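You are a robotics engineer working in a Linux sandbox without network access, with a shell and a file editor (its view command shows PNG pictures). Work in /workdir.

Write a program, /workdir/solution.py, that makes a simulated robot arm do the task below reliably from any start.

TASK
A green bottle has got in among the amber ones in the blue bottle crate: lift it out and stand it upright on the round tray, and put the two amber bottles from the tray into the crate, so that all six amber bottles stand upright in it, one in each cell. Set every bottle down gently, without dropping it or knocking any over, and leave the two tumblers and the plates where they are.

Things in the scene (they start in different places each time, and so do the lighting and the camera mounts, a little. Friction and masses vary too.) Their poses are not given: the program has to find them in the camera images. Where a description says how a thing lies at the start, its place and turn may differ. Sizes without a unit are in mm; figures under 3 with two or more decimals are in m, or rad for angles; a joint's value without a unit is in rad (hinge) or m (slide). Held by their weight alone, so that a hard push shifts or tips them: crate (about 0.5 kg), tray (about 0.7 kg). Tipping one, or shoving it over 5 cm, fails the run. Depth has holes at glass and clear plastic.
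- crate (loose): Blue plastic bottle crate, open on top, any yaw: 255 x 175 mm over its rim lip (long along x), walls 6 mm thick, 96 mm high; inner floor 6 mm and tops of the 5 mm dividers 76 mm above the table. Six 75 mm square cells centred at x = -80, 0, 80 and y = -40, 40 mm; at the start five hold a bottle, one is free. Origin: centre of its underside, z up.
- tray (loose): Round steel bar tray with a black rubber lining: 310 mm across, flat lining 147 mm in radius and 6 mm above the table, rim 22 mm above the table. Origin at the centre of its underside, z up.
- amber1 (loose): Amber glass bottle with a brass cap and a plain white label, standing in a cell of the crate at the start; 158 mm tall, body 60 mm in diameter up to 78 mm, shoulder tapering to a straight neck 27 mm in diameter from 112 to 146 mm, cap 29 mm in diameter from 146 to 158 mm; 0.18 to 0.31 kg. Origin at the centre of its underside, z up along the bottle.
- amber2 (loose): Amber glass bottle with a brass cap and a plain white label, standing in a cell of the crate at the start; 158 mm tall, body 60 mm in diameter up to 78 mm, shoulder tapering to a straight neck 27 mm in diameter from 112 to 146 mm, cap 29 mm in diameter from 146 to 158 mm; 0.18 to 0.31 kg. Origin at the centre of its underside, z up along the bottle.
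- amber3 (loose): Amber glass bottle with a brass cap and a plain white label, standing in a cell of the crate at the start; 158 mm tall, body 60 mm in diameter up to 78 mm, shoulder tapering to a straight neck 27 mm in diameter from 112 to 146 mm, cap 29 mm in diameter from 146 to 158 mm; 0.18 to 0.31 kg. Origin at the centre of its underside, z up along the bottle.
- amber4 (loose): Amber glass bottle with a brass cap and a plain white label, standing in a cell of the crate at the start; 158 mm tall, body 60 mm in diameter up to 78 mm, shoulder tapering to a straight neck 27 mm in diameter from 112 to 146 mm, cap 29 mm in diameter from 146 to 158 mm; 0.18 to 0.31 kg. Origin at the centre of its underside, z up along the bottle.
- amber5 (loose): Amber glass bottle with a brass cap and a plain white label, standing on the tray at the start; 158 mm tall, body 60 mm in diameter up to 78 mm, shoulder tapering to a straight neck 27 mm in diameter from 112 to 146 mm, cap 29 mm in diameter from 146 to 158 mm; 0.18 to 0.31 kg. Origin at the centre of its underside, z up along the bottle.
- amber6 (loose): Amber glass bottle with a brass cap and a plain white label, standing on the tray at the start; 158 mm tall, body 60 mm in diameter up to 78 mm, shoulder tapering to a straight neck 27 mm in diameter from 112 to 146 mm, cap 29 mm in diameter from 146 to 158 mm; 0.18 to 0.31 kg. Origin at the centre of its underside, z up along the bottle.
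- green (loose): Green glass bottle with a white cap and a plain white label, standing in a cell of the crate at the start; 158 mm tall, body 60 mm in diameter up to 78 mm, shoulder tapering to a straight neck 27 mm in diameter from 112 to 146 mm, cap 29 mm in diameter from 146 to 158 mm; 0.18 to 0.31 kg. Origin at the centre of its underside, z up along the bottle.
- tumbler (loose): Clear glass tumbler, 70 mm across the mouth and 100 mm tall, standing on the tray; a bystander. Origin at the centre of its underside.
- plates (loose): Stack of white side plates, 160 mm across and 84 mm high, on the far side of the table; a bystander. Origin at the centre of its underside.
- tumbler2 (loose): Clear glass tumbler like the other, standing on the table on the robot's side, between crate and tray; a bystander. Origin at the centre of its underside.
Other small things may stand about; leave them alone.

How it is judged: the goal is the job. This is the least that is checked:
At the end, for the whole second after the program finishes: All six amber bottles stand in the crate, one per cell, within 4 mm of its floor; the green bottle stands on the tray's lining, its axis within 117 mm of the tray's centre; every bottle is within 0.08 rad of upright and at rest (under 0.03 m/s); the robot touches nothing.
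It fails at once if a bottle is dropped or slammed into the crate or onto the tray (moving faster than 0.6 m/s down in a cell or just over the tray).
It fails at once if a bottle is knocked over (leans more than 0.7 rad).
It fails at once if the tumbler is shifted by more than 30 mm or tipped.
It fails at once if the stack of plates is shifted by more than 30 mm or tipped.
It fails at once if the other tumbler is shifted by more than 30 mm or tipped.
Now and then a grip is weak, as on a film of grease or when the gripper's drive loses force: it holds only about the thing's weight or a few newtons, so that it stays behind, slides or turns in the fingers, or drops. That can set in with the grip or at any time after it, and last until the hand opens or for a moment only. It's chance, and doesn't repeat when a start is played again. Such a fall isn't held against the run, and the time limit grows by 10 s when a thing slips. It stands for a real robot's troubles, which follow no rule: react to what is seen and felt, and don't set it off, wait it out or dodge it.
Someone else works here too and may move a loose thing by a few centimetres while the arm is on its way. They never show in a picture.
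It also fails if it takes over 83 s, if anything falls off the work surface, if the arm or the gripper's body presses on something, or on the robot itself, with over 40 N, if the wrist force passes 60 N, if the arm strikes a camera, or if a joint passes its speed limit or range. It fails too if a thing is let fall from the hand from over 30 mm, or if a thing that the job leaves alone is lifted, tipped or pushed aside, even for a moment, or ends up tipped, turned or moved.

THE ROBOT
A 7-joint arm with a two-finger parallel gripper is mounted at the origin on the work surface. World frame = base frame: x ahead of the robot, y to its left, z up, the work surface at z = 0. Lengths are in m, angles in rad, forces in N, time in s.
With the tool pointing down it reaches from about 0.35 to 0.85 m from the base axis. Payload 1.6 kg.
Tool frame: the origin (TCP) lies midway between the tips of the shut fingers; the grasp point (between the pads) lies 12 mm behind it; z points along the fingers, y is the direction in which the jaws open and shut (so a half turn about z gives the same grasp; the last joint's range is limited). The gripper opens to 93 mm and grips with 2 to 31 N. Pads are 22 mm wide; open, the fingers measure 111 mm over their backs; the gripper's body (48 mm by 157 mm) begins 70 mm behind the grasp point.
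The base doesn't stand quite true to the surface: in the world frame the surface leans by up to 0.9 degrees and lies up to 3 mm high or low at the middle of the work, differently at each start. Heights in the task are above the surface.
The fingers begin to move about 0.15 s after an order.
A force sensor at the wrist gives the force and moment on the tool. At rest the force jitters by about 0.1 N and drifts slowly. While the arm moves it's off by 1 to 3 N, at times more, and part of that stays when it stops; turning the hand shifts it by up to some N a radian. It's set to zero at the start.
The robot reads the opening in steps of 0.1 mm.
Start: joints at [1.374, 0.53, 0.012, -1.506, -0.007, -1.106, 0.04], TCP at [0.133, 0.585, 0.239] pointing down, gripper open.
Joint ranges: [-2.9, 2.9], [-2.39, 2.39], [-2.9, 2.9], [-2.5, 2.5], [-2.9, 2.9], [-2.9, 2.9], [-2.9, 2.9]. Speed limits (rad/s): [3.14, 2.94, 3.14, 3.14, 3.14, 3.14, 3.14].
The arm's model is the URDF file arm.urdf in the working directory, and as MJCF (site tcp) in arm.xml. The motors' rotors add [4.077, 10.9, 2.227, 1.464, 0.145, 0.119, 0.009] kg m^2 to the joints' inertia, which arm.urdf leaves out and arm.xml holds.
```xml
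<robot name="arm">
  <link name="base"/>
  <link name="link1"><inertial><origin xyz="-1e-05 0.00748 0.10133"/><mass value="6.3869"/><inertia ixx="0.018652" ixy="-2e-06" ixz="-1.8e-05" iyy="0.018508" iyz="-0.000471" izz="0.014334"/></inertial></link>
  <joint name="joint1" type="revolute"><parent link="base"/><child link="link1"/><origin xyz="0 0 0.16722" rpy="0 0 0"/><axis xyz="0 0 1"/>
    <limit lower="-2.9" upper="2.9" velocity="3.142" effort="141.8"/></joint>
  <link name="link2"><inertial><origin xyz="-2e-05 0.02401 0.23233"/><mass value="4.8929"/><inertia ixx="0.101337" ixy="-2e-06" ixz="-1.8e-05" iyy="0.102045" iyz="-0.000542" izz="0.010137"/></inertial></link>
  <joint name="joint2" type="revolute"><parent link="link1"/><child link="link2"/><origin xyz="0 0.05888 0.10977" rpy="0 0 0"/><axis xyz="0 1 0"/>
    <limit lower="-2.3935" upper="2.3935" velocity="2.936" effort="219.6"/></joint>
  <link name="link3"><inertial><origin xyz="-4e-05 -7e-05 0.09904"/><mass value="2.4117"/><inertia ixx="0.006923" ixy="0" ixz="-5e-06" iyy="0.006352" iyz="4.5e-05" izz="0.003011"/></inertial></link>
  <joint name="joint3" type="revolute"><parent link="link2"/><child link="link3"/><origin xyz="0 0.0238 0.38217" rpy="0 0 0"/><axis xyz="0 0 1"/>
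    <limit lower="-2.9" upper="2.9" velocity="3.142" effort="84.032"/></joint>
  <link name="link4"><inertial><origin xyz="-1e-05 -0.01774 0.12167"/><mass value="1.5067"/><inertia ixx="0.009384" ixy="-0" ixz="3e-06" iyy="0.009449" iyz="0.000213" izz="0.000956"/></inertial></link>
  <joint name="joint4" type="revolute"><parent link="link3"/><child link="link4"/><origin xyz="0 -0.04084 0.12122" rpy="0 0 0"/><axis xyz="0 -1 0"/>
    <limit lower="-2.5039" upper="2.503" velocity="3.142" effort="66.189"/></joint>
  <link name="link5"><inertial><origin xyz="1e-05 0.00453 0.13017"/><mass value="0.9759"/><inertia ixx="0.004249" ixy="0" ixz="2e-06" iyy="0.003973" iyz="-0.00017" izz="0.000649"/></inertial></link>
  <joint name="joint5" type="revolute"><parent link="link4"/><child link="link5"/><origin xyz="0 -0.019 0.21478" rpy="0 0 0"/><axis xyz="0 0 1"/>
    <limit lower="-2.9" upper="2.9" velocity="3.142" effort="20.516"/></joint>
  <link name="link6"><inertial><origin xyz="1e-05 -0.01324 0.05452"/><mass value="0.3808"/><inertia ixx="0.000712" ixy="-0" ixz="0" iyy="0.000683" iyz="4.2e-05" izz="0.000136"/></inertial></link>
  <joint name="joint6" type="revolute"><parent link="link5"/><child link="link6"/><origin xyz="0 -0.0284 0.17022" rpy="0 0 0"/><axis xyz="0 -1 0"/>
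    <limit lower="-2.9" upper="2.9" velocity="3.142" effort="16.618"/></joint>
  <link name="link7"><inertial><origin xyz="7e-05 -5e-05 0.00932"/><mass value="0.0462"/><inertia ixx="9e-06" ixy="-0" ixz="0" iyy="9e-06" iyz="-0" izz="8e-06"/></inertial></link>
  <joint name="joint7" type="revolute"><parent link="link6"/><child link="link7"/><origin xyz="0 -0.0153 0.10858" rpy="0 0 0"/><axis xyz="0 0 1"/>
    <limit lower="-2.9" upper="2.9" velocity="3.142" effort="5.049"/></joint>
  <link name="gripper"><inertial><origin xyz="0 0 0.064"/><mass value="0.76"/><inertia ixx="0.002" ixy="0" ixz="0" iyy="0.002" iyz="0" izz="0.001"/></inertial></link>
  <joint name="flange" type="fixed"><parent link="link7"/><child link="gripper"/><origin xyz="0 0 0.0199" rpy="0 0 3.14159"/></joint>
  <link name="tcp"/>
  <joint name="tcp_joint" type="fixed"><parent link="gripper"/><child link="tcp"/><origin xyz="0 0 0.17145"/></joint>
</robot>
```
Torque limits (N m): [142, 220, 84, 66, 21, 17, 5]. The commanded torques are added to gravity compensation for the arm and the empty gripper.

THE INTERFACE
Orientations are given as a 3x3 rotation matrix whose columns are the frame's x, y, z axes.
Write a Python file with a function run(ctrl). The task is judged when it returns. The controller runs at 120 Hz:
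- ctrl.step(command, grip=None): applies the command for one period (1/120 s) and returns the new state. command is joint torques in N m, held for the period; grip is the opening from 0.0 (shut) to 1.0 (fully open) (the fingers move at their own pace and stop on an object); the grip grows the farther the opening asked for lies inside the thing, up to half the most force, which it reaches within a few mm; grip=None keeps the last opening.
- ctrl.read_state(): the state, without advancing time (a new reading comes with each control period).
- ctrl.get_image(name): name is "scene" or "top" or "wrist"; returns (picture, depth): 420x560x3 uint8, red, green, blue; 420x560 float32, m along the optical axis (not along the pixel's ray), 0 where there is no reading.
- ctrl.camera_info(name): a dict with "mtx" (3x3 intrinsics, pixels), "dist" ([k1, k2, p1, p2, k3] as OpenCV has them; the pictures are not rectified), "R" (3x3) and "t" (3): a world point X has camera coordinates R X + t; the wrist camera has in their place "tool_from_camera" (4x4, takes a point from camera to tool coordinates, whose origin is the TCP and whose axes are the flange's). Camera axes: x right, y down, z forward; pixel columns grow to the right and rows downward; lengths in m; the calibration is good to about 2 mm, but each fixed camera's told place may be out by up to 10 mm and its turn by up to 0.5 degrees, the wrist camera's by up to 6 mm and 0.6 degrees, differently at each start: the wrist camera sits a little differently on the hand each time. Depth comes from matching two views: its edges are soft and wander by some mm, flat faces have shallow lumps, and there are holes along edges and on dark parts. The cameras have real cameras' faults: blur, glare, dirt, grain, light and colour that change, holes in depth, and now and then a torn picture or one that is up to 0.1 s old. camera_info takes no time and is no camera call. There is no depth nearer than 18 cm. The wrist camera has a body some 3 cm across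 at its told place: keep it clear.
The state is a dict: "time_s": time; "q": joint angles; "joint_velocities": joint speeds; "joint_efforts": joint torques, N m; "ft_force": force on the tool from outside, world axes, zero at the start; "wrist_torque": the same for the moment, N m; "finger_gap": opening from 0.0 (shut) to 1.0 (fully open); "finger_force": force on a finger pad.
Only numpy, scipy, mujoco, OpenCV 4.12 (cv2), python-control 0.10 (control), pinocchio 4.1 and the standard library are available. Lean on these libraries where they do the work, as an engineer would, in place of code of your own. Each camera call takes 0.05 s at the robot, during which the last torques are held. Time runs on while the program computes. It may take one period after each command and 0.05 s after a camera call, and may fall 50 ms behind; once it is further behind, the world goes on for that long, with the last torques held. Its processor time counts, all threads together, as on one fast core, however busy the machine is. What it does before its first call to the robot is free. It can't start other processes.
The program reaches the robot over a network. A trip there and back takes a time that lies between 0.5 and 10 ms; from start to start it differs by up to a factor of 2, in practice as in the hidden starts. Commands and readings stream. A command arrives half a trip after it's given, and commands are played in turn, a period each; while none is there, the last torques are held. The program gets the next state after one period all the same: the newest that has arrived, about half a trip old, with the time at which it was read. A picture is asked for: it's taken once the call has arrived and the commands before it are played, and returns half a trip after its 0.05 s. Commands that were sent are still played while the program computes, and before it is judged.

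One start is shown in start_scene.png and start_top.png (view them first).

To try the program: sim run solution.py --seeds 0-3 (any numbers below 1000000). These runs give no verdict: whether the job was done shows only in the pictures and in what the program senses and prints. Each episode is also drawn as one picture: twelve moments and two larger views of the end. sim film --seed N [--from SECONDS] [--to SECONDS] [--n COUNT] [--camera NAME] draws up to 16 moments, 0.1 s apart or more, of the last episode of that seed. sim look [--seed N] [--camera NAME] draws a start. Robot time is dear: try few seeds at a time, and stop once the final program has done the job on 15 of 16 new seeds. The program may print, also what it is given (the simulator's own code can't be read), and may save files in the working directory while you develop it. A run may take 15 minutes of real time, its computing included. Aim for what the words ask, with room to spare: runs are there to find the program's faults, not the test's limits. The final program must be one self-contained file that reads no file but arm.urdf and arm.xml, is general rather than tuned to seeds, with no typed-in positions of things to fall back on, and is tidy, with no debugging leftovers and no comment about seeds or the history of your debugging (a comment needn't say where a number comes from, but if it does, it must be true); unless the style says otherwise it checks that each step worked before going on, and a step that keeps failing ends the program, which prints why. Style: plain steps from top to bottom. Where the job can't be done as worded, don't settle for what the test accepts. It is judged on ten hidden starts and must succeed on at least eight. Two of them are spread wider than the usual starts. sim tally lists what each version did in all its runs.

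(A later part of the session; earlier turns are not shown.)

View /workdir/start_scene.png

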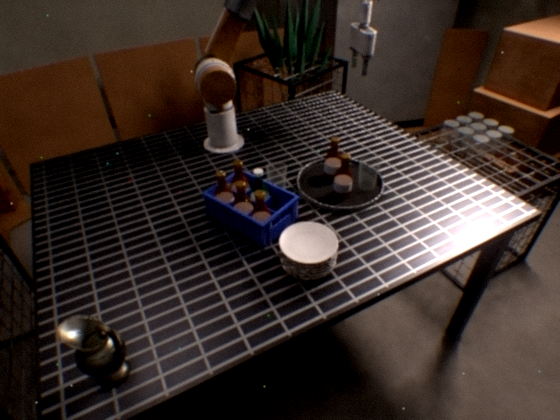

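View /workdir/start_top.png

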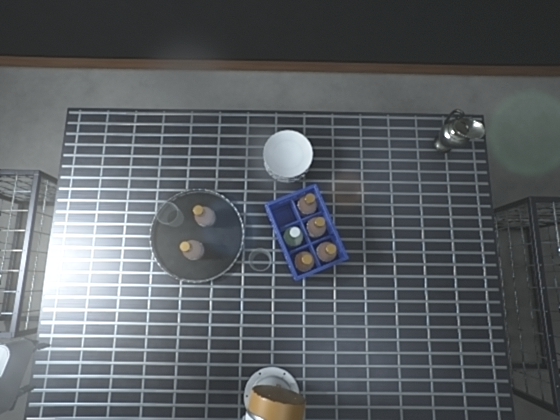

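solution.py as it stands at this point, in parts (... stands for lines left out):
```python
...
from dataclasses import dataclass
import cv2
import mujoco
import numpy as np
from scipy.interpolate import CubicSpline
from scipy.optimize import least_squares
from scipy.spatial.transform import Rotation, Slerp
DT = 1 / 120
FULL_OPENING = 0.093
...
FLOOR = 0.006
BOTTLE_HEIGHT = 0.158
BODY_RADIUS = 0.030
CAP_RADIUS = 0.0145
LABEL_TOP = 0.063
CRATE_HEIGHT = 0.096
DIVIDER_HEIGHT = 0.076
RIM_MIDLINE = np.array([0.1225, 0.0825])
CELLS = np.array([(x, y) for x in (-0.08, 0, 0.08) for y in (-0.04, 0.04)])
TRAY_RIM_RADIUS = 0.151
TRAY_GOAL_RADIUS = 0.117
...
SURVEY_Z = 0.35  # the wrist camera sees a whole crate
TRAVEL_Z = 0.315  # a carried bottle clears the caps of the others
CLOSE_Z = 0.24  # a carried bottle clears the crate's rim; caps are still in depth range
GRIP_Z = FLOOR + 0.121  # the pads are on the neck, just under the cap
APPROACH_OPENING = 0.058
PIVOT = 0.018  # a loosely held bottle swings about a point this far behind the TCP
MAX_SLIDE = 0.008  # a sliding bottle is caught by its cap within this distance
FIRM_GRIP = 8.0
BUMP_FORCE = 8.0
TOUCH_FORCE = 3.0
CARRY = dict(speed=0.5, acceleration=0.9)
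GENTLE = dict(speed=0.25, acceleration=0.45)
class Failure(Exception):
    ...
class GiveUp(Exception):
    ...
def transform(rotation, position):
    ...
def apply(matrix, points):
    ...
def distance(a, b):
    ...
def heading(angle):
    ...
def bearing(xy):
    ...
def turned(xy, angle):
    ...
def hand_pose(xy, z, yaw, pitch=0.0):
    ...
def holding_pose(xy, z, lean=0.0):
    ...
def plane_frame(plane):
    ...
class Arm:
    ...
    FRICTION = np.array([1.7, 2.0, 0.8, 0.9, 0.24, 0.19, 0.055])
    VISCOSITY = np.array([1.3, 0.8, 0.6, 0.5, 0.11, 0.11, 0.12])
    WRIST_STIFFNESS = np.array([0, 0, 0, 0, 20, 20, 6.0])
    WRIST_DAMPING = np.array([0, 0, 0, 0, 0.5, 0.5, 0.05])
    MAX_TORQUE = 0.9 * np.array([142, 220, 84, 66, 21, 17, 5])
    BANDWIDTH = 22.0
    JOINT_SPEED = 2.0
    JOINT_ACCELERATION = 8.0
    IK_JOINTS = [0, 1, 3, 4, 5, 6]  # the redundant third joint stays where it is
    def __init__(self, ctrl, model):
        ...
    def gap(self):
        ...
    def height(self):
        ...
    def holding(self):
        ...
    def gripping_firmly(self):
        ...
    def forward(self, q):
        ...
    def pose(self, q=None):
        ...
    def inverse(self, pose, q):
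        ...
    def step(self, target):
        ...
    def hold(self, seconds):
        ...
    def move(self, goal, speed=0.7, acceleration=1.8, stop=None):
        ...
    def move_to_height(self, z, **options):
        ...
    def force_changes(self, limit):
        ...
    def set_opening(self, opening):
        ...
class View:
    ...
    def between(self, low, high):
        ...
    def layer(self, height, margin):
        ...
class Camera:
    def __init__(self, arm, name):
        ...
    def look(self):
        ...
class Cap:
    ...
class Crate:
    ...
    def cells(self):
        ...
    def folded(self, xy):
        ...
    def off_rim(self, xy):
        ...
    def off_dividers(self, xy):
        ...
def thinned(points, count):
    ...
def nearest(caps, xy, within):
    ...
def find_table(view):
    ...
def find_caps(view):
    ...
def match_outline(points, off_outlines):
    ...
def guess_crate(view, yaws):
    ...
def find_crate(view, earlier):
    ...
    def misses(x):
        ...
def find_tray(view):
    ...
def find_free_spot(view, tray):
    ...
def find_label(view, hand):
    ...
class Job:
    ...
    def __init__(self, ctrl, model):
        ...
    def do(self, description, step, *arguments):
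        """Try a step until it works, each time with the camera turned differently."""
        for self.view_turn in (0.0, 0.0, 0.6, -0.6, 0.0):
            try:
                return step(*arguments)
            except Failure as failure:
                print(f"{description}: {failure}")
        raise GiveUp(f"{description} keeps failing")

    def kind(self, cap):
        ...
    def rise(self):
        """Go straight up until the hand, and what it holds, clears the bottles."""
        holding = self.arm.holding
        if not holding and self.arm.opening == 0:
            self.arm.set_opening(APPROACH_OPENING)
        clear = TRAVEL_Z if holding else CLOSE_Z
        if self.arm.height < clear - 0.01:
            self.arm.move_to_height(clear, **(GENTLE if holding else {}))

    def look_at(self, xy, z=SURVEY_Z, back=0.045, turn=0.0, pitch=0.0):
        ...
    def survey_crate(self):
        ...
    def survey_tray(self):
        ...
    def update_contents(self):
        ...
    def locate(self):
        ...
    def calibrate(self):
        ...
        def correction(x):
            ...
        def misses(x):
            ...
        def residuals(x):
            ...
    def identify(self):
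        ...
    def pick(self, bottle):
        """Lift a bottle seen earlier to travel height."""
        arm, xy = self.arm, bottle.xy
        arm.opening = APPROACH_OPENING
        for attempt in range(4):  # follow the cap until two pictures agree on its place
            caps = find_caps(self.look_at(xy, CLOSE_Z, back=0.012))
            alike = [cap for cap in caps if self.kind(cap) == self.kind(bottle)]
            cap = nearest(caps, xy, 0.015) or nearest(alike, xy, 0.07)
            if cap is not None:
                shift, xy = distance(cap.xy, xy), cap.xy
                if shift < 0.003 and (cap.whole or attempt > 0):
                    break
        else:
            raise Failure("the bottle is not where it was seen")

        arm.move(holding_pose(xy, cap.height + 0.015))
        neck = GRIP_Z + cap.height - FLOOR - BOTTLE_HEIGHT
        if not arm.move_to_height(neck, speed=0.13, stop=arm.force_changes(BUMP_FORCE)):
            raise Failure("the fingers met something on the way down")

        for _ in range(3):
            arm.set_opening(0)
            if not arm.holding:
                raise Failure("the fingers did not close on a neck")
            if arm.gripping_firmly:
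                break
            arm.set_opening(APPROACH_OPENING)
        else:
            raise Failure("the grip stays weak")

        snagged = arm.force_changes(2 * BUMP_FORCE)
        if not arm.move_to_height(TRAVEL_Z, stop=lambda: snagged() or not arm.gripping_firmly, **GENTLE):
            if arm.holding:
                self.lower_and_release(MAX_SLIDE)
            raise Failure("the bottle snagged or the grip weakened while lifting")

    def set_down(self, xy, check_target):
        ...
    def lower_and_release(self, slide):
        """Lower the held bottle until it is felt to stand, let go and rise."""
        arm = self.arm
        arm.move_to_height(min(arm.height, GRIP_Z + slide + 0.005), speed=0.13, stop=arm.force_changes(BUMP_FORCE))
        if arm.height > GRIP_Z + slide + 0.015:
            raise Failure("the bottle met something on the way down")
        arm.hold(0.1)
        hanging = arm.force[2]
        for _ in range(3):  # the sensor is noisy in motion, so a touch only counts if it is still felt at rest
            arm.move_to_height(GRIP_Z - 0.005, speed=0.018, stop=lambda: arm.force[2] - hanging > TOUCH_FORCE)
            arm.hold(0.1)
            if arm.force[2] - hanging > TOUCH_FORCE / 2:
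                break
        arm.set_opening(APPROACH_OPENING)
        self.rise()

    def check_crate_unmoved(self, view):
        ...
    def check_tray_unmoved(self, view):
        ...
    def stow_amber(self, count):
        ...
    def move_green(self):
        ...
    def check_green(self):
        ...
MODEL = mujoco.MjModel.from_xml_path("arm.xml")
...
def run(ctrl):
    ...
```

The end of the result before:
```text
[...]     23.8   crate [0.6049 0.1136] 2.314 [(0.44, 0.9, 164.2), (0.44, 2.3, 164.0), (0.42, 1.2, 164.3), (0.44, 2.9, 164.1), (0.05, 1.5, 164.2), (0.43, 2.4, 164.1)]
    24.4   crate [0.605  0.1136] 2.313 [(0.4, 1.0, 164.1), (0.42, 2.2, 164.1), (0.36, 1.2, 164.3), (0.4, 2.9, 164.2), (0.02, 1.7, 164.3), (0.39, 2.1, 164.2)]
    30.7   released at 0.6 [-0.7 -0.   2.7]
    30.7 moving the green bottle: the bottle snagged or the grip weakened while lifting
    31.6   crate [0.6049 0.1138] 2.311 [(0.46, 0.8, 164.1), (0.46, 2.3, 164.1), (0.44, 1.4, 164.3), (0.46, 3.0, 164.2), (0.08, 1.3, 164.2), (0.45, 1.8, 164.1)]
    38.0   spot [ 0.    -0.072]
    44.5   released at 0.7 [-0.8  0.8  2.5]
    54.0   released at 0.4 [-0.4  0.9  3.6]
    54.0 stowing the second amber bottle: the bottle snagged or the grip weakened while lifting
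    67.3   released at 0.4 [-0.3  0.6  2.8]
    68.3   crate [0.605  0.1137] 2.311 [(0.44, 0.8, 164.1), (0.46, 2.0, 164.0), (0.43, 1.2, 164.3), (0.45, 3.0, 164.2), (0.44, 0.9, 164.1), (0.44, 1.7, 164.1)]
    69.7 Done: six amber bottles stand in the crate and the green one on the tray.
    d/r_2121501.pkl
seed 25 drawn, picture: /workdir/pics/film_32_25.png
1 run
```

```bash
cd /workdir; python - <<'E'
s=open('solution.py').read()
def rep(a,b,n=1):
    global s
    assert s.count(a)==n,(a,s.count(a)); s=s.replace(a,b)
def between(a,b,new):
    global s
    i=s.index(a);j=s.index(b,i);s=s[:i]+new+s[j:]
rep("cap.height + 0.015))","cap.height + 0.006))")
rep("neck, speed=0.13","neck, speed=0.075")
rep('''        for self.view_turn in (0.0, 0.0, 0.6, -0.6, 0.0):
''','''        for turn in (0.0, 0.0, 0.6, -0.6, 0.0):
            self.view_turn = turn
''')
rep("each time with the camera turned differently","later tries with the camera turned another way")
between("        arm.move_to_height(min(arm.height","        arm.set_opening(APPROACH_OPENING)\n        self.rise()",'''        bumped = arm.force_changes(BUMP_FORCE)
        just_above = min(arm.height, GRIP_Z + slide + 0.005)
        arm.move_to_height(just_above, speed=0.13, stop=lambda: bumped() or not arm.holding)
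        if not arm.holding:
            raise Failure("the bottle slipped out of the fingers")
        if arm.height > just_above + 0.01:
            raise Failure("the bottle met something on the way down")
        arm.hold(0.1)
        hanging = arm.force[2]
        for _ in range(3):  # the sensor is noisy in motion, so a touch only counts if it is still felt at rest
            arm.move_to_height(GRIP_Z - 0.014, speed=0.02, stop=lambda: arm.force[2] - hanging > TOUCH_FORCE)
            arm.hold(0.1)
            if arm.force[2] - hanging > TOUCH_FORCE / 2:
                break
        else:
            raise Failure("the bottle is not felt to stand")
''')
open('solution.py','w').write(s)
E
mv d/r_* d/old; for m in a:23 b:24; do echo ${m%:*} > mode; sim run fault.py --seeds ${m#*:} | grep -v -e label -e 'crate \['; done; sed -n '/^class Job/,$p' solution.py
```

```text
seed 23: ran (62.24 s, 0.18 s of it while the program computed)
  peaks (forces smoothed over 0.04 s; joint_speed as a share of its limit): {'wrist_N': 18.1, 'joint_speed': 0.64}
  printed:
    10.3 stowing the first amber bottle: the fingers met something on the way down
    24.0   released at 4.3 [-0.6 -0.5  0.4]
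    28.4 moving the green bottle: the fingers did not close on a neck
    37.1   spot [-0.006 -0.045]
    43.7   released at -0.9 [-0.2 -0.5  2.5]
    58.3   released at -0.1 [ 0.2 -0.5  2. ]
    60.6 Done: six amber bottles stand in the crate and the green one on the tray.
    d/r_2128401.pkl
seed 23 drawn, picture: /workdir/pics/film_33_23.png
1 run
seed 24: ran (73.85 s, 0.21 s of it while the program computed)
  peaks (forces smoothed over 0.04 s; joint_speed as a share of its limit): {'wrist_N': 24.3, 'joint_speed': 0.64}
  printed:
    18.8 stowing the first amber bottle: the crate has moved
    23.3 stowing the first amber bottle: the bottle met something on the way down
    32.3   released at -0.1 [ 0.5  0.7 -0.1]
    41.5   spot [-0.015  0.006]
    42.7 moving the green bottle: the tray has moved
    43.6   spot [0.081 0.003]
    50.0   released at 0.3 [-0.2  0.7 -0.3]
    61.7 stowing the second amber bottle: the bottle met something on the way down
    69.5   released at -2.3 [-0.1 -0.2  0.3]
    72.1 Done: six amber bottles stand in the crate and the green one on the tray.
    d/r_2134375.pkl
seed 24 drawn, picture: /workdir/pics/film_34_24.png
1 run
class Job:
    """The steps of the job. Each one checks its result, and can be tried again after a Failure."""

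    def __init__(self, ctrl, model):
        self.arm = Arm(ctrl, model)
        self.top, self.wrist = Camera(self.arm, "top"), Camera(self.arm, "wrist")
        self.crate = self.tray = None
        self.contents = None  # "amber", "green" or None for each cell
        self.brass_warmth = None  # caps warmer than this are brass
        self.view_turn = 0.0

    def do(self, description, step, *arguments):
        """Try a step until it works, later tries with the camera turned another way."""
        for turn in (0.0, 0.0, 0.6, -0.6, 0.0):
            self.view_turn = turn
            try:
                return step(*arguments)
            except Failure as failure:
                print(f"{description}: {failure}")
        raise GiveUp(f"{description} keeps failing")

    def kind(self, cap):
        return cap and ("amber" if cap.warmth > self.brass_warmth else "green")

    def rise(self):
        """Go straight up until the hand, and what it holds, clears the bottles."""
        holding = self.arm.holding
        if not holding and self.arm.opening == 0:
            self.arm.set_opening(APPROACH_OPENING)
        clear = TRAVEL_Z if holding else CLOSE_Z
        if self.arm.height < clear - 0.01:
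            self.arm.move_to_height(clear, **(GENTLE if holding else {}))

    def look_at(self, xy, z=SURVEY_Z, back=0.045, turn=0.0, pitch=0.0):
        """Take a wrist picture with the TCP held back from xy, as the camera sits ahead of it."""
        self.rise()
        yaw = bearing(xy) + turn
        self.arm.move(hand_pose(xy - back * heading(yaw), z, yaw, pitch), **(CARRY if self.arm.holding else {}))
        return self.wrist.look()

    def survey_crate(self):
        view = self.look_at(self.crate.xy, turn=self.view_turn)
        self.crate = find_crate(view, self.crate)
        caps = find_caps(view)
        return [nearest(caps, cell, 0.03) for cell in self.crate.cells]

    def survey_tray(self):
        view = self.look_at(self.tray, turn=self.view_turn)
        self.tray = find_tray(view)
        return [cap for cap in find_caps(view) if distance(cap.xy, self.tray) < TRAY_RIM_RADIUS]

    def update_contents(self):
        """Note what stands in each cell. Only the palest cap can be the green bottle's."""
        caps = self.survey_crate()
        palest = min(filter(None, caps), key=lambda cap: cap.warmth, default=None)
        self.contents = [cap and (self.kind(cap) if cap is palest else "amber") for cap in caps]

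    def locate(self):
        """Find crate and tray roughly with the top camera."""
        self.top.mount = np.linalg.inv(plane_frame(find_table(self.top.look())[1])) @ self.top.mount
        view = self.top.look()
        self.crate, self.tray = guess_crate(view, np.radians(np.arange(0, 180, 9))), find_tray(view)

    def calibrate(self):
        """Find the wrist camera's mount and the table plane that make three views of the crate agree."""
        shots = []
        for turn, pitch, back in ((1.1, 0, 0.045), (0, 0.35, 0.1), (-1.1, 0, 0.045)):
            view = self.look_at(self.crate.xy, TRAVEL_Z, back, turn + self.view_turn, pitch)
            tops = np.array([[*cap.xy, cap.height] for cap in find_caps(view) if cap.whole]).reshape(-1, 3)
            shots.append((view.table_from_camera, tops, thinned(find_table(view)[0], 60)))
        pairs = [(a, i, b, j) for a in range(3) for b in range(a)
                 for i, p in enumerate(shots[a][1]) for j, q in enumerate(shots[b][1]) if distance(p, q) < 0.025]
        if len(pairs) < 5:
            raise Failure("too few caps were seen twice")

        def correction(x):
            return transform(cv2.Rodrigues(x[:3])[0], x[3:6])

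        def misses(x):
            shifts = [placed @ correction(x) @ np.linalg.inv(placed) for placed, _, _ in shots]
            tops = [apply(shift, shot[1]) for shift, shot in zip(shifts, shots)]
            table = np.vstack([apply(shift, shot[2]) for shift, shot in zip(shifts, shots)])
            return (np.array([tops[a][i] - tops[b][j] for a, i, b, j in pairs]),
                    table[:, 2] - table[:, :2] @ x[6:8] - x[8])

        def residuals(x):
            cap_misses, table_misses = misses(x)
            return np.r_[cap_misses.ravel() / 0.0006, table_misses / 0.002, x[:3] / 0.008, x[3:6] / 0.004]

        x = least_squares(residuals, np.zeros(9), loss="soft_l1", x_scale=0.005, max_nfev=12).x
        if np.percentile(distance(misses(x)[0], 0), 80) > 0.002 or np.abs(x[3:6]).max() > 0.01:
            raise Failure("the views disagree")
        self.wrist.mount = self.wrist.mount @ correction(x)
        self.arm.base_from_table = plane_frame(x[6:])

    def identify(self):
        """Tell the green bottle from the amber ones by its white cap."""
        caps = self.survey_crate()
        warmths = sorted(cap.warmth for cap in caps if cap)
        if len(warmths) != 5 or warmths[1] - warmths[0] < 0.08:
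            raise Failure("the crate does not show one white cap and four brass ones")
        self.brass_warmth = warmths[0] + 0.4 * (warmths[1] - warmths[0])
        self.contents = [self.kind(cap) for cap in caps]

    def pick(self, bottle):
        """Lift a bottle seen earlier to travel height."""
        arm, xy = self.arm, bottle.xy
        arm.opening = APPROACH_OPENING
        for attempt in range(4):  # follow the cap until two pictures agree on its place
            caps = find_caps(self.look_at(xy, CLOSE_Z, back=0.012))
            alike = [cap for cap in caps if self.kind(cap) == self.kind(bottle)]
            cap = nearest(caps, xy, 0.015) or nearest(alike, xy, 0.07)
            if cap is not None:
                shift, xy = distance(cap.xy, xy), cap.xy
                if shift < 0.003 and (cap.whole or attempt > 0):
                    break
        else:
            raise Failure("the bottle is not where it was seen")

        arm.move(holding_pose(xy, cap.height + 0.006))
        neck = GRIP_Z + cap.height - FLOOR - BOTTLE_HEIGHT
        if not arm.move_to_height(neck, speed=0.075, stop=arm.force_changes(BUMP_FORCE)):
            raise Failure("the fingers met something on the way down")

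        for _ in range(3):
            arm.set_opening(0)
            if not arm.holding:
                raise Failure("the fingers did not close on a neck")
            if arm.gripping_firmly:
                break
            arm.set_opening(APPROACH_OPENING)
        else:
            raise Failure("the grip stays weak")

        snagged = arm.force_changes(2 * BUMP_FORCE)
        if not arm.move_to_height(TRAVEL_Z, stop=lambda: snagged() or not arm.gripping_firmly, **GENTLE):
            if arm.holding:
                self.lower_and_release(MAX_SLIDE)
            raise Failure("the bottle snagged or the grip weakened while lifting")

    def set_down(self, xy, check_target):
        """Stand the held bottle at xy. check_target(view) raises a Failure if the place has moved."""
        arm, lean, slide = self.arm, 0.0, 0.0
        for z in (TRAVEL_Z, CLOSE_Z):
            for _ in range(4):
                if not arm.move(holding_pose(xy, z, lean), stop=arm.force_changes(BUMP_FORCE), **GENTLE):
                    raise Failure("the bottle met something above its place")
                view = self.wrist.look()
                if not arm.holding:
                    raise Failure("the bottle slipped out of the fingers")
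                check_target(view)
                if z == TRAVEL_Z and nearest(find_caps(view), xy, 2 * BODY_RADIUS):
                    raise Failure("another bottle stands in the way")
                previous = lean
                lean, slide = find_label(view, arm.pose()) or (lean, slide)
                if z == TRAVEL_Z or abs(lean - previous) < 0.015:
                    break
            else:
                raise Failure("the bottle keeps swinging in the fingers")
        self.lower_and_release(slide)

    def lower_and_release(self, slide):
        """Lower the held bottle until it is felt to stand, let go and rise."""
        arm = self.arm
        bumped = arm.force_changes(BUMP_FORCE)
        just_above = min(arm.height, GRIP_Z + slide + 0.005)
        arm.move_to_height(just_above, speed=0.13, stop=lambda: bumped() or not arm.holding)
        if not arm.holding:
            raise Failure("the bottle slipped out of the fingers")
        if arm.height > just_above + 0.01:
            raise Failure("the bottle met something on the way down")
        arm.hold(0.1)
        hanging = arm.force[2]
        for _ in range(3):  # the sensor is noisy in motion, so a touch only counts if it is still felt at rest
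            arm.move_to_height(GRIP_Z - 0.014, speed=0.02, stop=lambda: arm.force[2] - hanging > TOUCH_FORCE)
            arm.hold(0.1)
            if arm.force[2] - hanging > TOUCH_FORCE / 2:
                break
        else:
            raise Failure("the bottle is not felt to stand")
        arm.set_opening(APPROACH_OPENING)
        self.rise()

    def check_crate_unmoved(self, view):
        rim = view.layer(CRATE_HEIGHT, 0.003)
        rim = rim[self.crate.off_rim(rim) < 0.04]
        if len(rim) > 100 and np.mean(np.abs(self.crate.off_rim(rim)) < 0.008) < 0.8:
            raise Failure("the crate has moved")

    def check_tray_unmoved(self, view):
        if distance(find_tray(view), self.tray) > 0.008:
            raise Failure("the tray has moved")

    def stow_amber(self, count):
        """Bring an amber bottle from the tray, so that count of them stand in the crate."""
        if self.contents is None:
            self.update_contents()
        if self.contents.count("amber") >= count:
            return
        free = [cell for cell, kind in enumerate(self.contents) if kind is None]
        if not self.arm.holding:
            ambers = [cap for cap in self.survey_tray() if self.kind(cap) == "amber"]
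            if not ambers or not free:
                self.contents = None
                raise Failure("no amber bottle stands on the tray, or no cell is free")
            self.pick(max(ambers, key=lambda cap: cap.warmth))
        try:
            self.crate = find_crate(self.look_at(self.crate.xy, TRAVEL_Z, 0.06, self.view_turn), self.crate)
            self.set_down(self.crate.cells[free[0]], self.check_crate_unmoved)
        finally:
            if not self.arm.holding:
                self.contents = None
        self.update_contents()
        if self.contents.count("amber") < count:
            self.contents = None
            raise Failure("the amber bottle is not seen in the crate")

    def move_green(self):
        """Bring the green bottle from the crate to a free place on the tray."""
        if not self.arm.holding:
            green = [cap for cap in self.survey_crate() if self.kind(cap) == "green"]
            if green:
                self.pick(min(green, key=lambda cap: cap.warmth))
        if self.arm.holding:
            view = self.look_at(self.tray, SURVEY_Z, 0.075, self.view_turn)
            self.tray = find_tray(view)
            self.set_down(find_free_spot(view, self.tray), self.check_tray_unmoved)
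        self.check_green()
        self.contents = [None if kind == "green" else kind for kind in self.contents]

    def check_green(self):
        if not any(self.kind(cap) == "green" and distance(cap.xy, self.tray) < TRAY_GOAL_RADIUS
                   for cap in self.survey_tray()):
            raise Failure("the green bottle is not seen standing on the tray")


MODEL = mujoco.MjModel.from_xml_path("arm.xml")
MODEL.opt.gravity[:] = 0  # the robot compensates gravity itself


def run(ctrl):
    job = Job(ctrl, MODEL)
    try:
        job.do("finding crate and tray", job.locate)
        job.do("calibrating the wrist camera", job.calibrate)
        job.do("telling the bottles apart", job.identify)
        job.do("stowing the first amber bottle", job.stow_amber, 5)
        job.do("moving the green bottle", job.move_green)
        job.do("stowing the second amber bottle", job.stow_amber, 6)
        job.do("checking the tray", job.check_green)
        print("Done: six amber bottles stand in the crate and the green one on the tray.")
    except GiveUp as reason:
        print(f"Stopped: {reason}.")
    job.arm.hold(0.2)
```

```bash
cd /workdir; sim run solution.py --seeds 100-107
```

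```text
seed 100: ran (53.26 s)
  peaks (forces smoothed over 0.04 s; joint_speed as a share of its limit): {'wrist_N': 6.98, 'joint_speed': 0.64}
  printed:
    Done: six amber bottles stand in the crate and the green one on the tray.
seed 101: ran (57.91 s)
  peaks (forces smoothed over 0.04 s; joint_speed as a share of its limit): {'wrist_N': 8.68, 'joint_speed': 0.63}
  printed:
    Done: six amber bottles stand in the crate and the green one on the tray.
seed 102: ran (60.1 s, 0.05 s of it while the program computed)
  peaks (forces smoothed over 0.04 s; joint_speed as a share of its limit): {'wrist_N': 7.26, 'joint_speed': 0.64}
  printed:
    stowing the first amber bottle: the bottle snagged or the grip weakened while lifting
    Done: six amber bottles stand in the crate and the green one on the tray.
seed 103: ran (52.83 s)
  peaks (forces smoothed over 0.04 s; joint_speed as a share of its limit): {'wrist_N': 7.88, 'joint_speed': 0.64}
  printed:
    Done: six amber bottles stand in the crate and the green one on the tray.
seed 104: ran (54.14 s)
  peaks (forces smoothed over 0.04 s; joint_speed as a share of its limit): {'wrist_N': 7.63, 'joint_speed': 0.64}
  printed:
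    Done: six amber bottles stand in the crate and the green one on the tray.
seed 105: ran (53.43 s)
  peaks (forces smoothed over 0.04 s; joint_speed as a share of its limit): {'wrist_N': 4.78, 'joint_speed': 0.64}
  printed:
    Done: six amber bottles stand in the crate and the green one on the tray.
seed 106: ran (55.09 s)
  peaks (forces smoothed over 0.04 s; joint_speed as a share of its limit): {'wrist_N': 5.88, 'joint_speed': 0.64}
  printed:
    Done: six amber bottles stand in the crate and the green one on the tray.
seed 107: ran (54.88 s, 0.05 s of it while the program computed)
  peaks (forces smoothed over 0.04 s; joint_speed as a share of its limit): {'wrist_N': 6.74, 'joint_speed': 0.64}
  printed:
    Done: six amber bottles stand in the crate and the green one on the tray.
seed 100 drawn, picture: /workdir/pics/film_42_100.png
seed 101 drawn, picture: /workdir/pics/film_42_101.png
seed 102 drawn, picture: /workdir/pics/film_42_102.png
seed 103 drawn, picture: /workdir/pics/film_42_103.png
seed 104 drawn, picture: /workdir/pics/film_42_104.png
seed 105 drawn, picture: /workdir/pics/film_42_105.png
seed 106 drawn, picture: /workdir/pics/film_42_106.png
seed 107 drawn, picture: /workdir/pics/film_42_107.png
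8 run
```

```bash
cd /workdir; sim run solution.py --seeds 108-115 | grep -v drawn; python -c "
import cv2,numpy as np,glob
for name,r in (('m.png',range(100,108)),('m2.png',range(108,116))):
    T=[]
    for s in r:
        i=cv2.imread(glob.glob(f'pics/film_*_{s}.png')[0])[675:].copy();cv2.putText(i,str(s),(10,60),0,1.2,(0,255,255),2);T.append(i)
    M=np.vstack([np.hstack(T[k:k+2]) for k in range(0,8,2)]);cv2.imwrite(name,cv2.resize(M,None,fx=.8,fy=.8,interpolation=3))"; sim tally solution.py
```

View /workdir/m.png

View /workdir/m2.png

```text
seed 108: ran (57.02 s)
  peaks (forces smoothed over 0.04 s; joint_speed as a share of its limit): {'wrist_N': 7.26, 'joint_speed': 0.63}
  printed:
    telling the bottles apart: the crate does not show one white cap and four brass ones
    Done: six amber bottles stand in the crate and the green one on the tray.
seed 109: ran (55.65 s)
  peaks (forces smoothed over 0.04 s; joint_speed as a share of its limit): {'wrist_N': 7.12, 'joint_speed': 0.63}
  printed:
    Done: six amber bottles stand in the crate and the green one on the tray.
seed 110: ran (54.19 s)
  peaks (forces smoothed over 0.04 s; joint_speed as a share of its limit): {'wrist_N': 8.02, 'joint_speed': 0.63}
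  printed:
    Done: six amber bottles stand in the crate and the green one on the tray.
seed 111: ran (55.92 s, 0.05 s of it while the program computed)
  peaks (forces smoothed over 0.04 s; joint_speed as a share of its limit): {'wrist_N': 6.05, 'joint_speed': 0.64}
  printed:
    Done: six amber bottles stand in the crate and the green one on the tray.
seed 112: ran (53.91 s)
  peaks (forces smoothed over 0.04 s; joint_speed as a share of its limit): {'wrist_N': 6.89, 'joint_speed': 0.64}
  printed:
    Done: six amber bottles stand in the crate and the green one on the tray.
seed 113: ran (54.08 s)
  peaks (forces smoothed over 0.04 s; joint_speed as a share of its limit): {'wrist_N': 5.6, 'joint_speed': 0.64}
  printed:
    Done: six amber bottles stand in the crate and the green one on the tray.
seed 114: ran (61.96 s)
  peaks (forces smoothed over 0.04 s; joint_speed as a share of its limit): {'wrist_N': 6.45, 'joint_speed': 0.64}
  printed:
    moving the green bottle: the bottle snagged or the grip weakened while lifting
    Done: six amber bottles stand in the crate and the green one on the tray.
seed 115: ran (55.32 s)
  peaks (forces smoothed over 0.04 s; joint_speed as a share of its limit): {'wrist_N': 7.21, 'joint_speed': 0.64}
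  printed:
    Done: six amber bottles stand in the crate and the green one on the tray.
8 run
version 1, probe.py: 1 runs, on seeds 1; peak wrist force 0 N, highest fall 0 mm, largest shift of a thing to be left alone 0 mm
version 2, probe.py: 2 runs, on seeds 1; peak wrist force 0 N, highest fall 0 mm, largest shift of a thing to be left alone 0 mm
version 3, dev.py: 2 runs, on seeds 1-2; peak wrist force 11 N, highest fall 0 mm, largest shift of a thing to be left alone 0 mm
version 4, dev.py: 6 runs, on seeds 3-8; peak wrist force 29 N, highest fall 18 mm, largest shift of a thing to be left alone 0 mm
version 5, dev.py: 18 runs, on seeds 6-22; peak wrist force 11 N, highest fall 0 mm, largest shift of a thing to be left alone 0 mm
version 6, fault.py: 5 runs, on seeds 23-25; peak wrist force 39 N, highest fall 1 mm, largest shift of a thing to be left alone 0 mm
version 7, solution.py as it stands: 16 runs, on seeds 100-115; peak wrist force 9 N, highest fall 0 mm, largest shift of a thing to be left alone 0 mm
```

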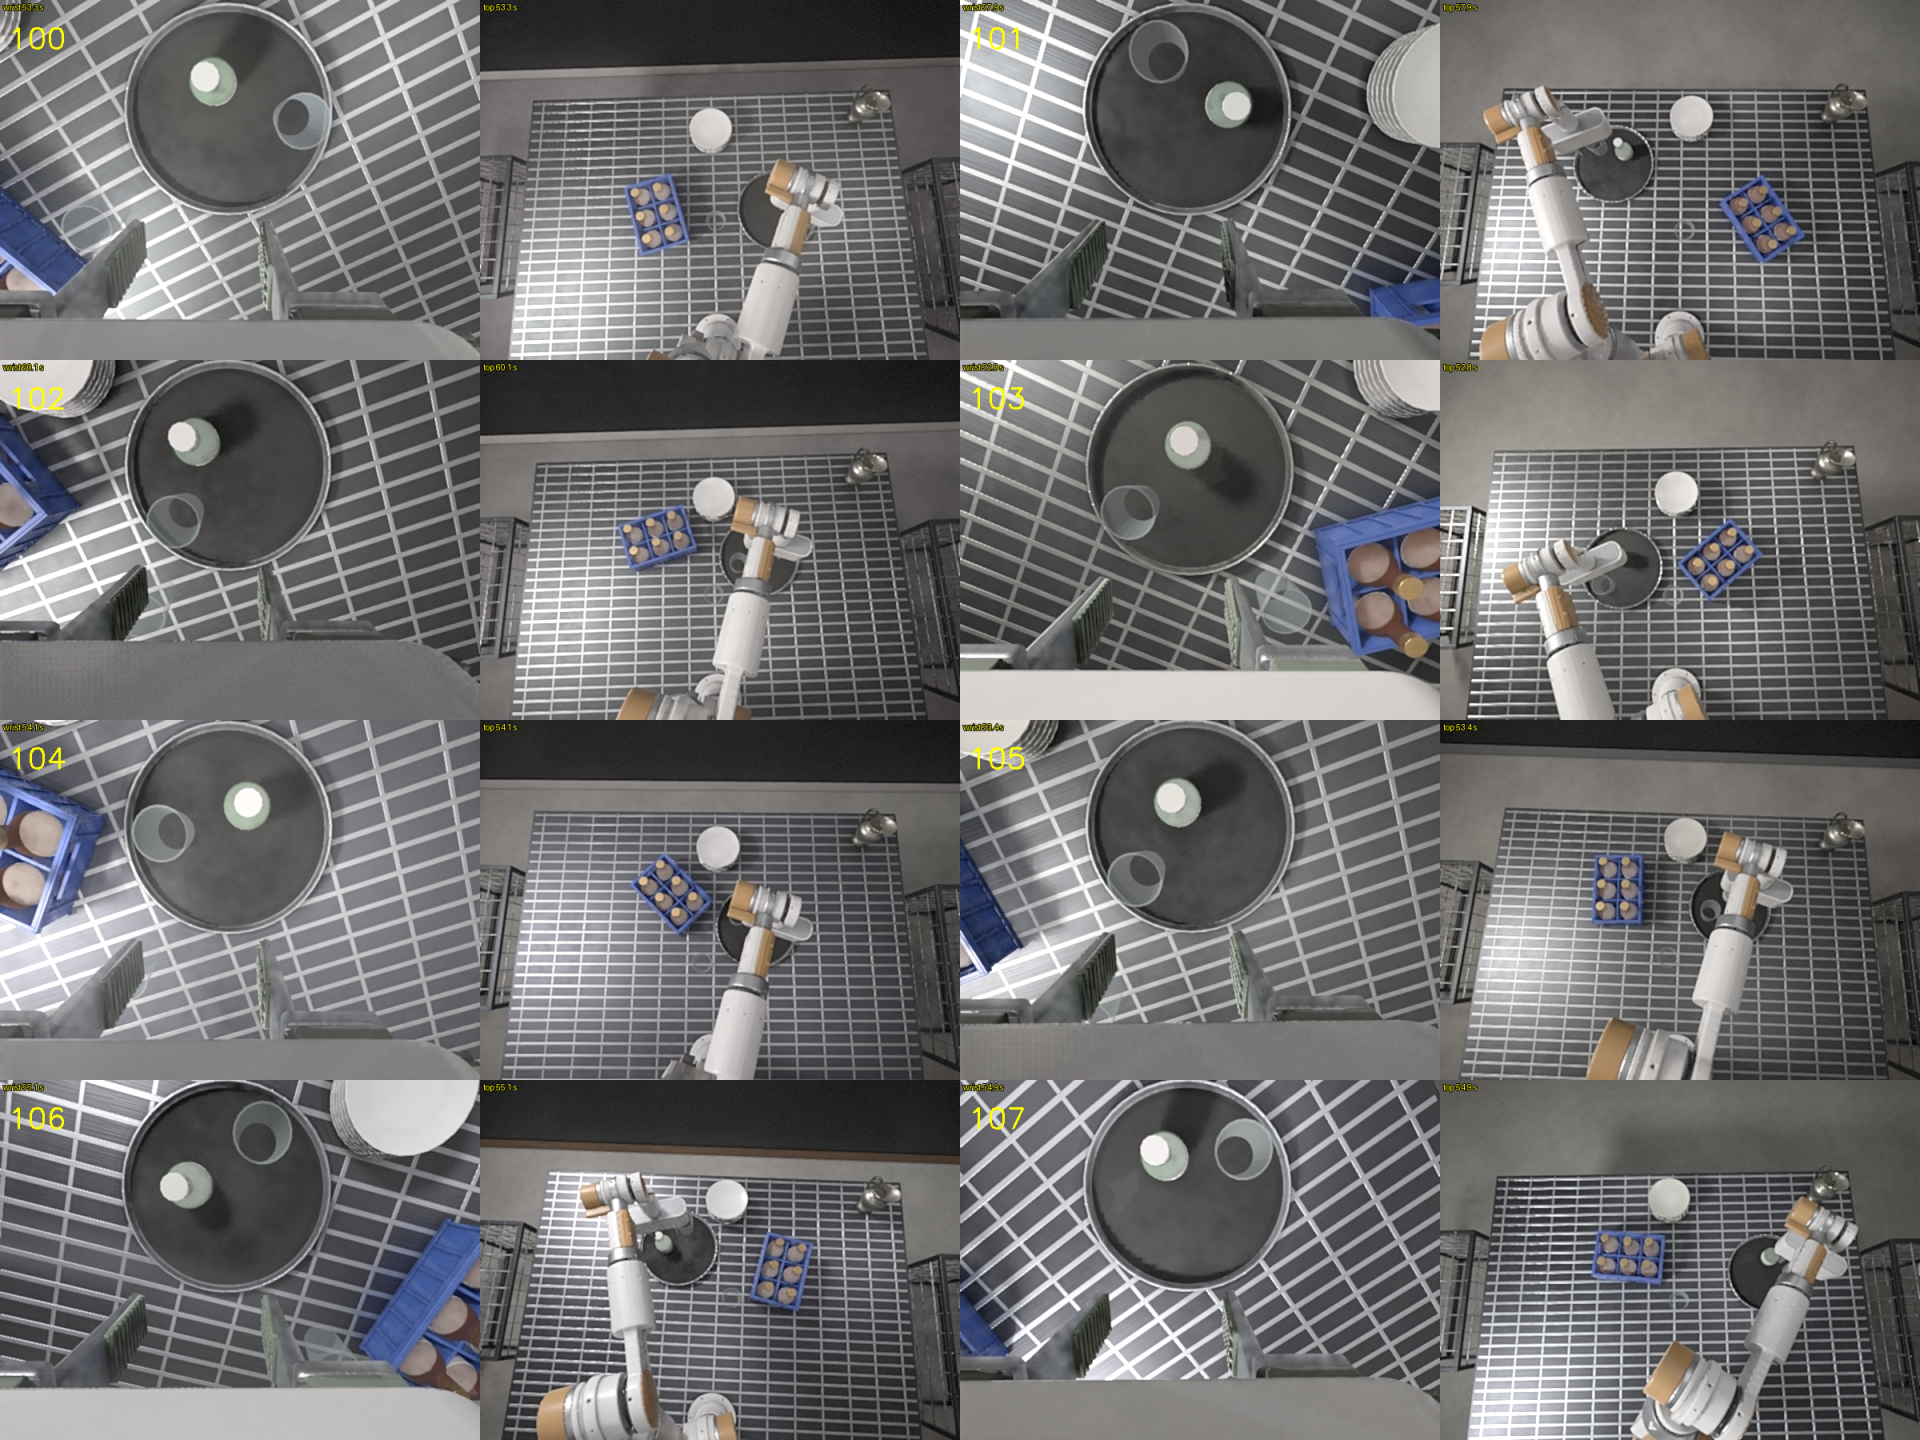

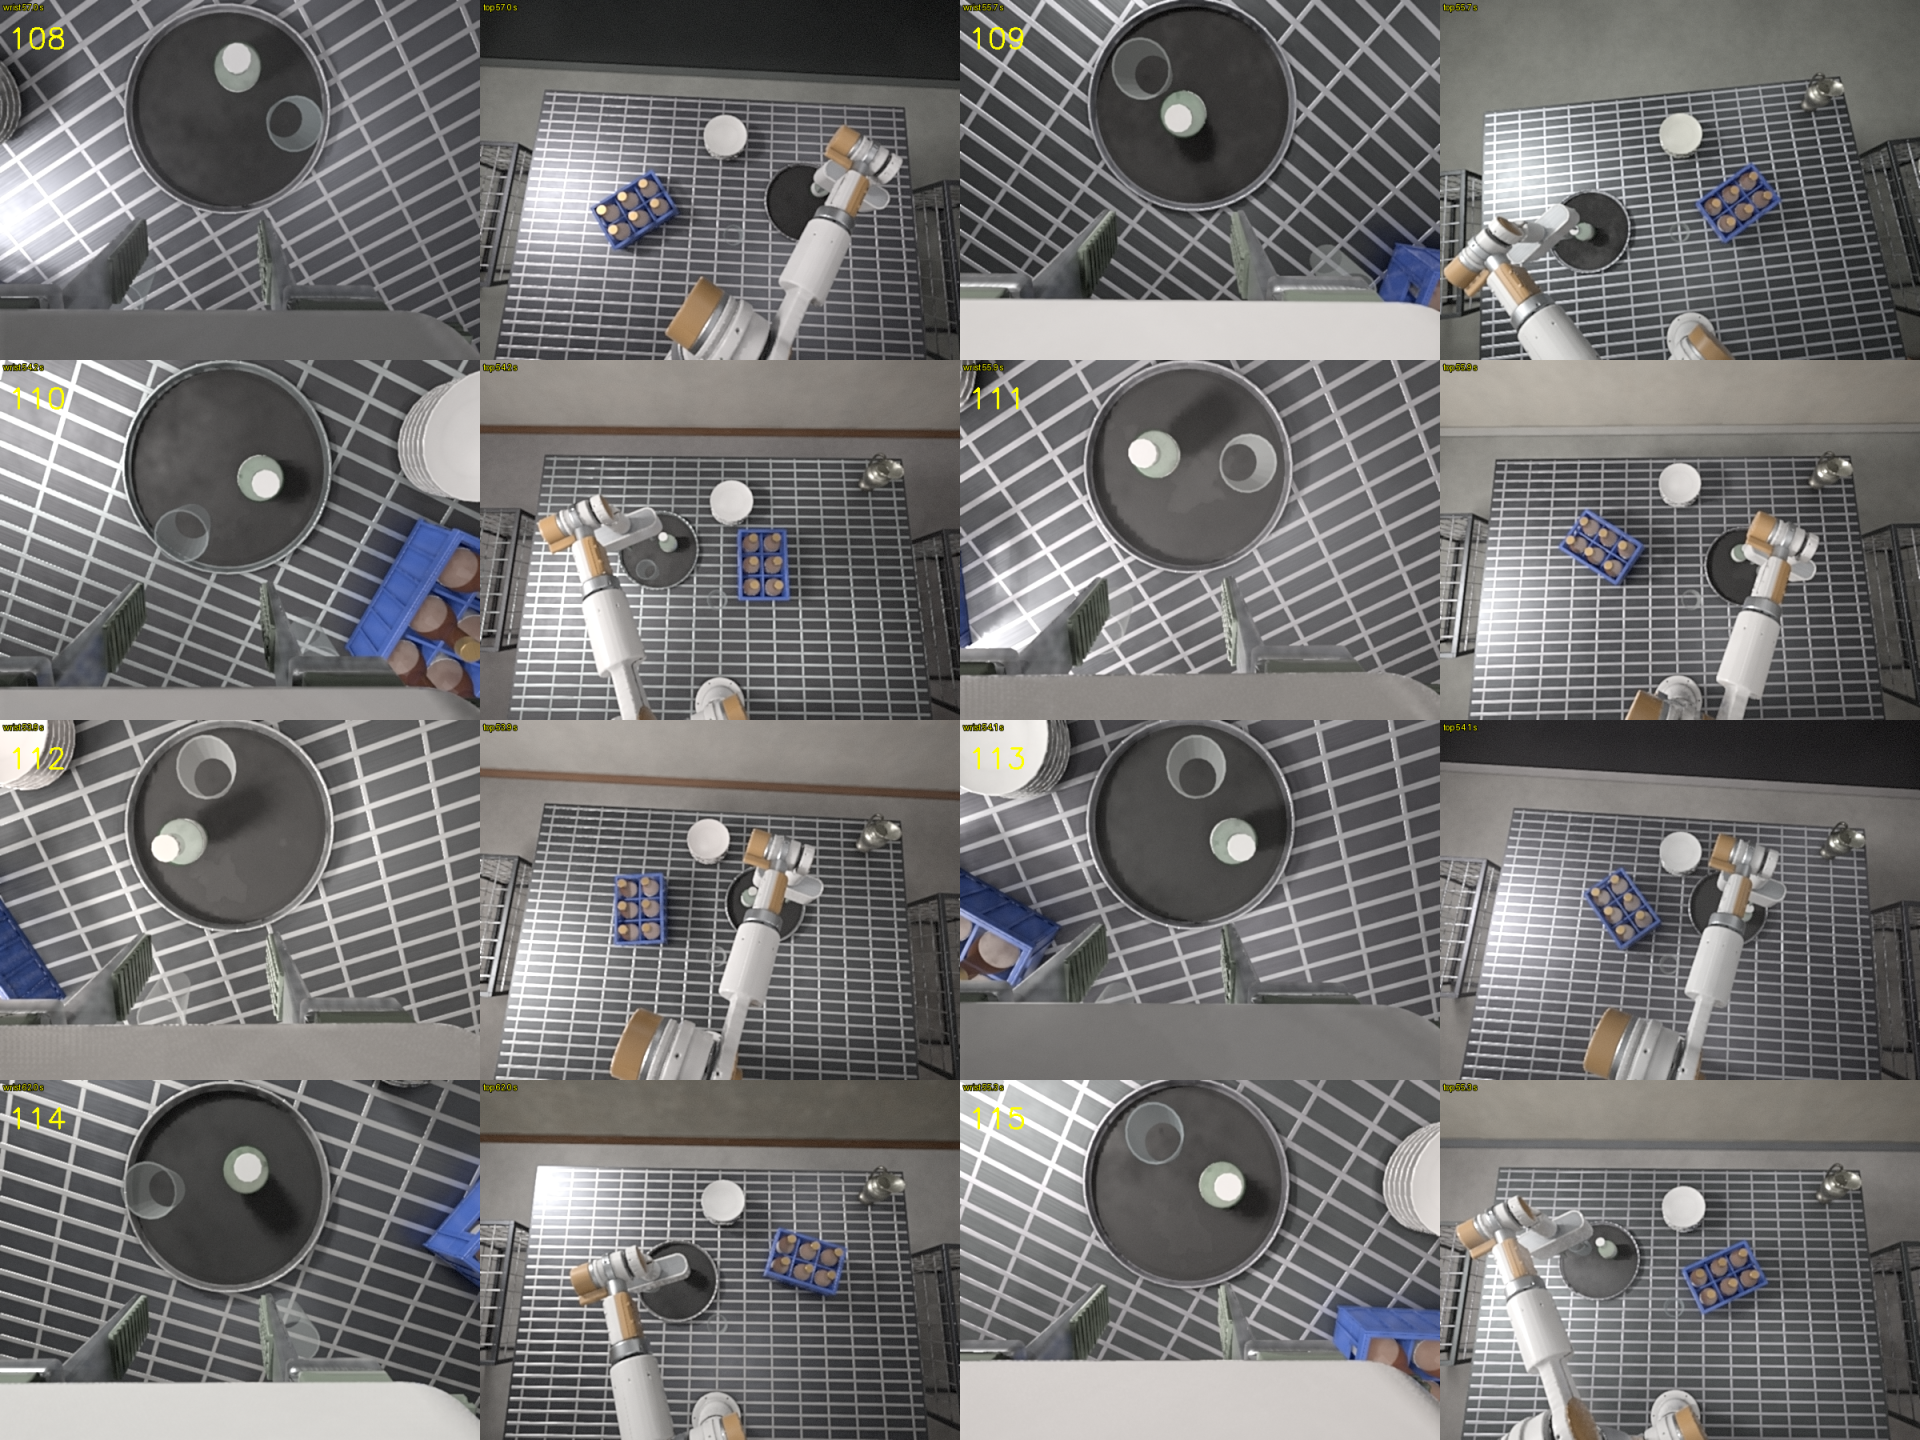

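```bash
cd /workdir; rm -rf d __pycache__ an.py base.py dev.py fault.py ld.py lg.py probe.py show.py mode m.png m2.png; ls; grep -n -i -e seed -e 'open(' -e 'print(' solution.py
```

```text
arm.urdf
arm.xml
pics
solution.py
start_scene.png
start_top.png
461:                print(f"{description}: {failure}")
693:        print("Done: six amber bottles stand in the crate and the green one on the tray.")
695:        print(f"Stopped: {reason}.")
```

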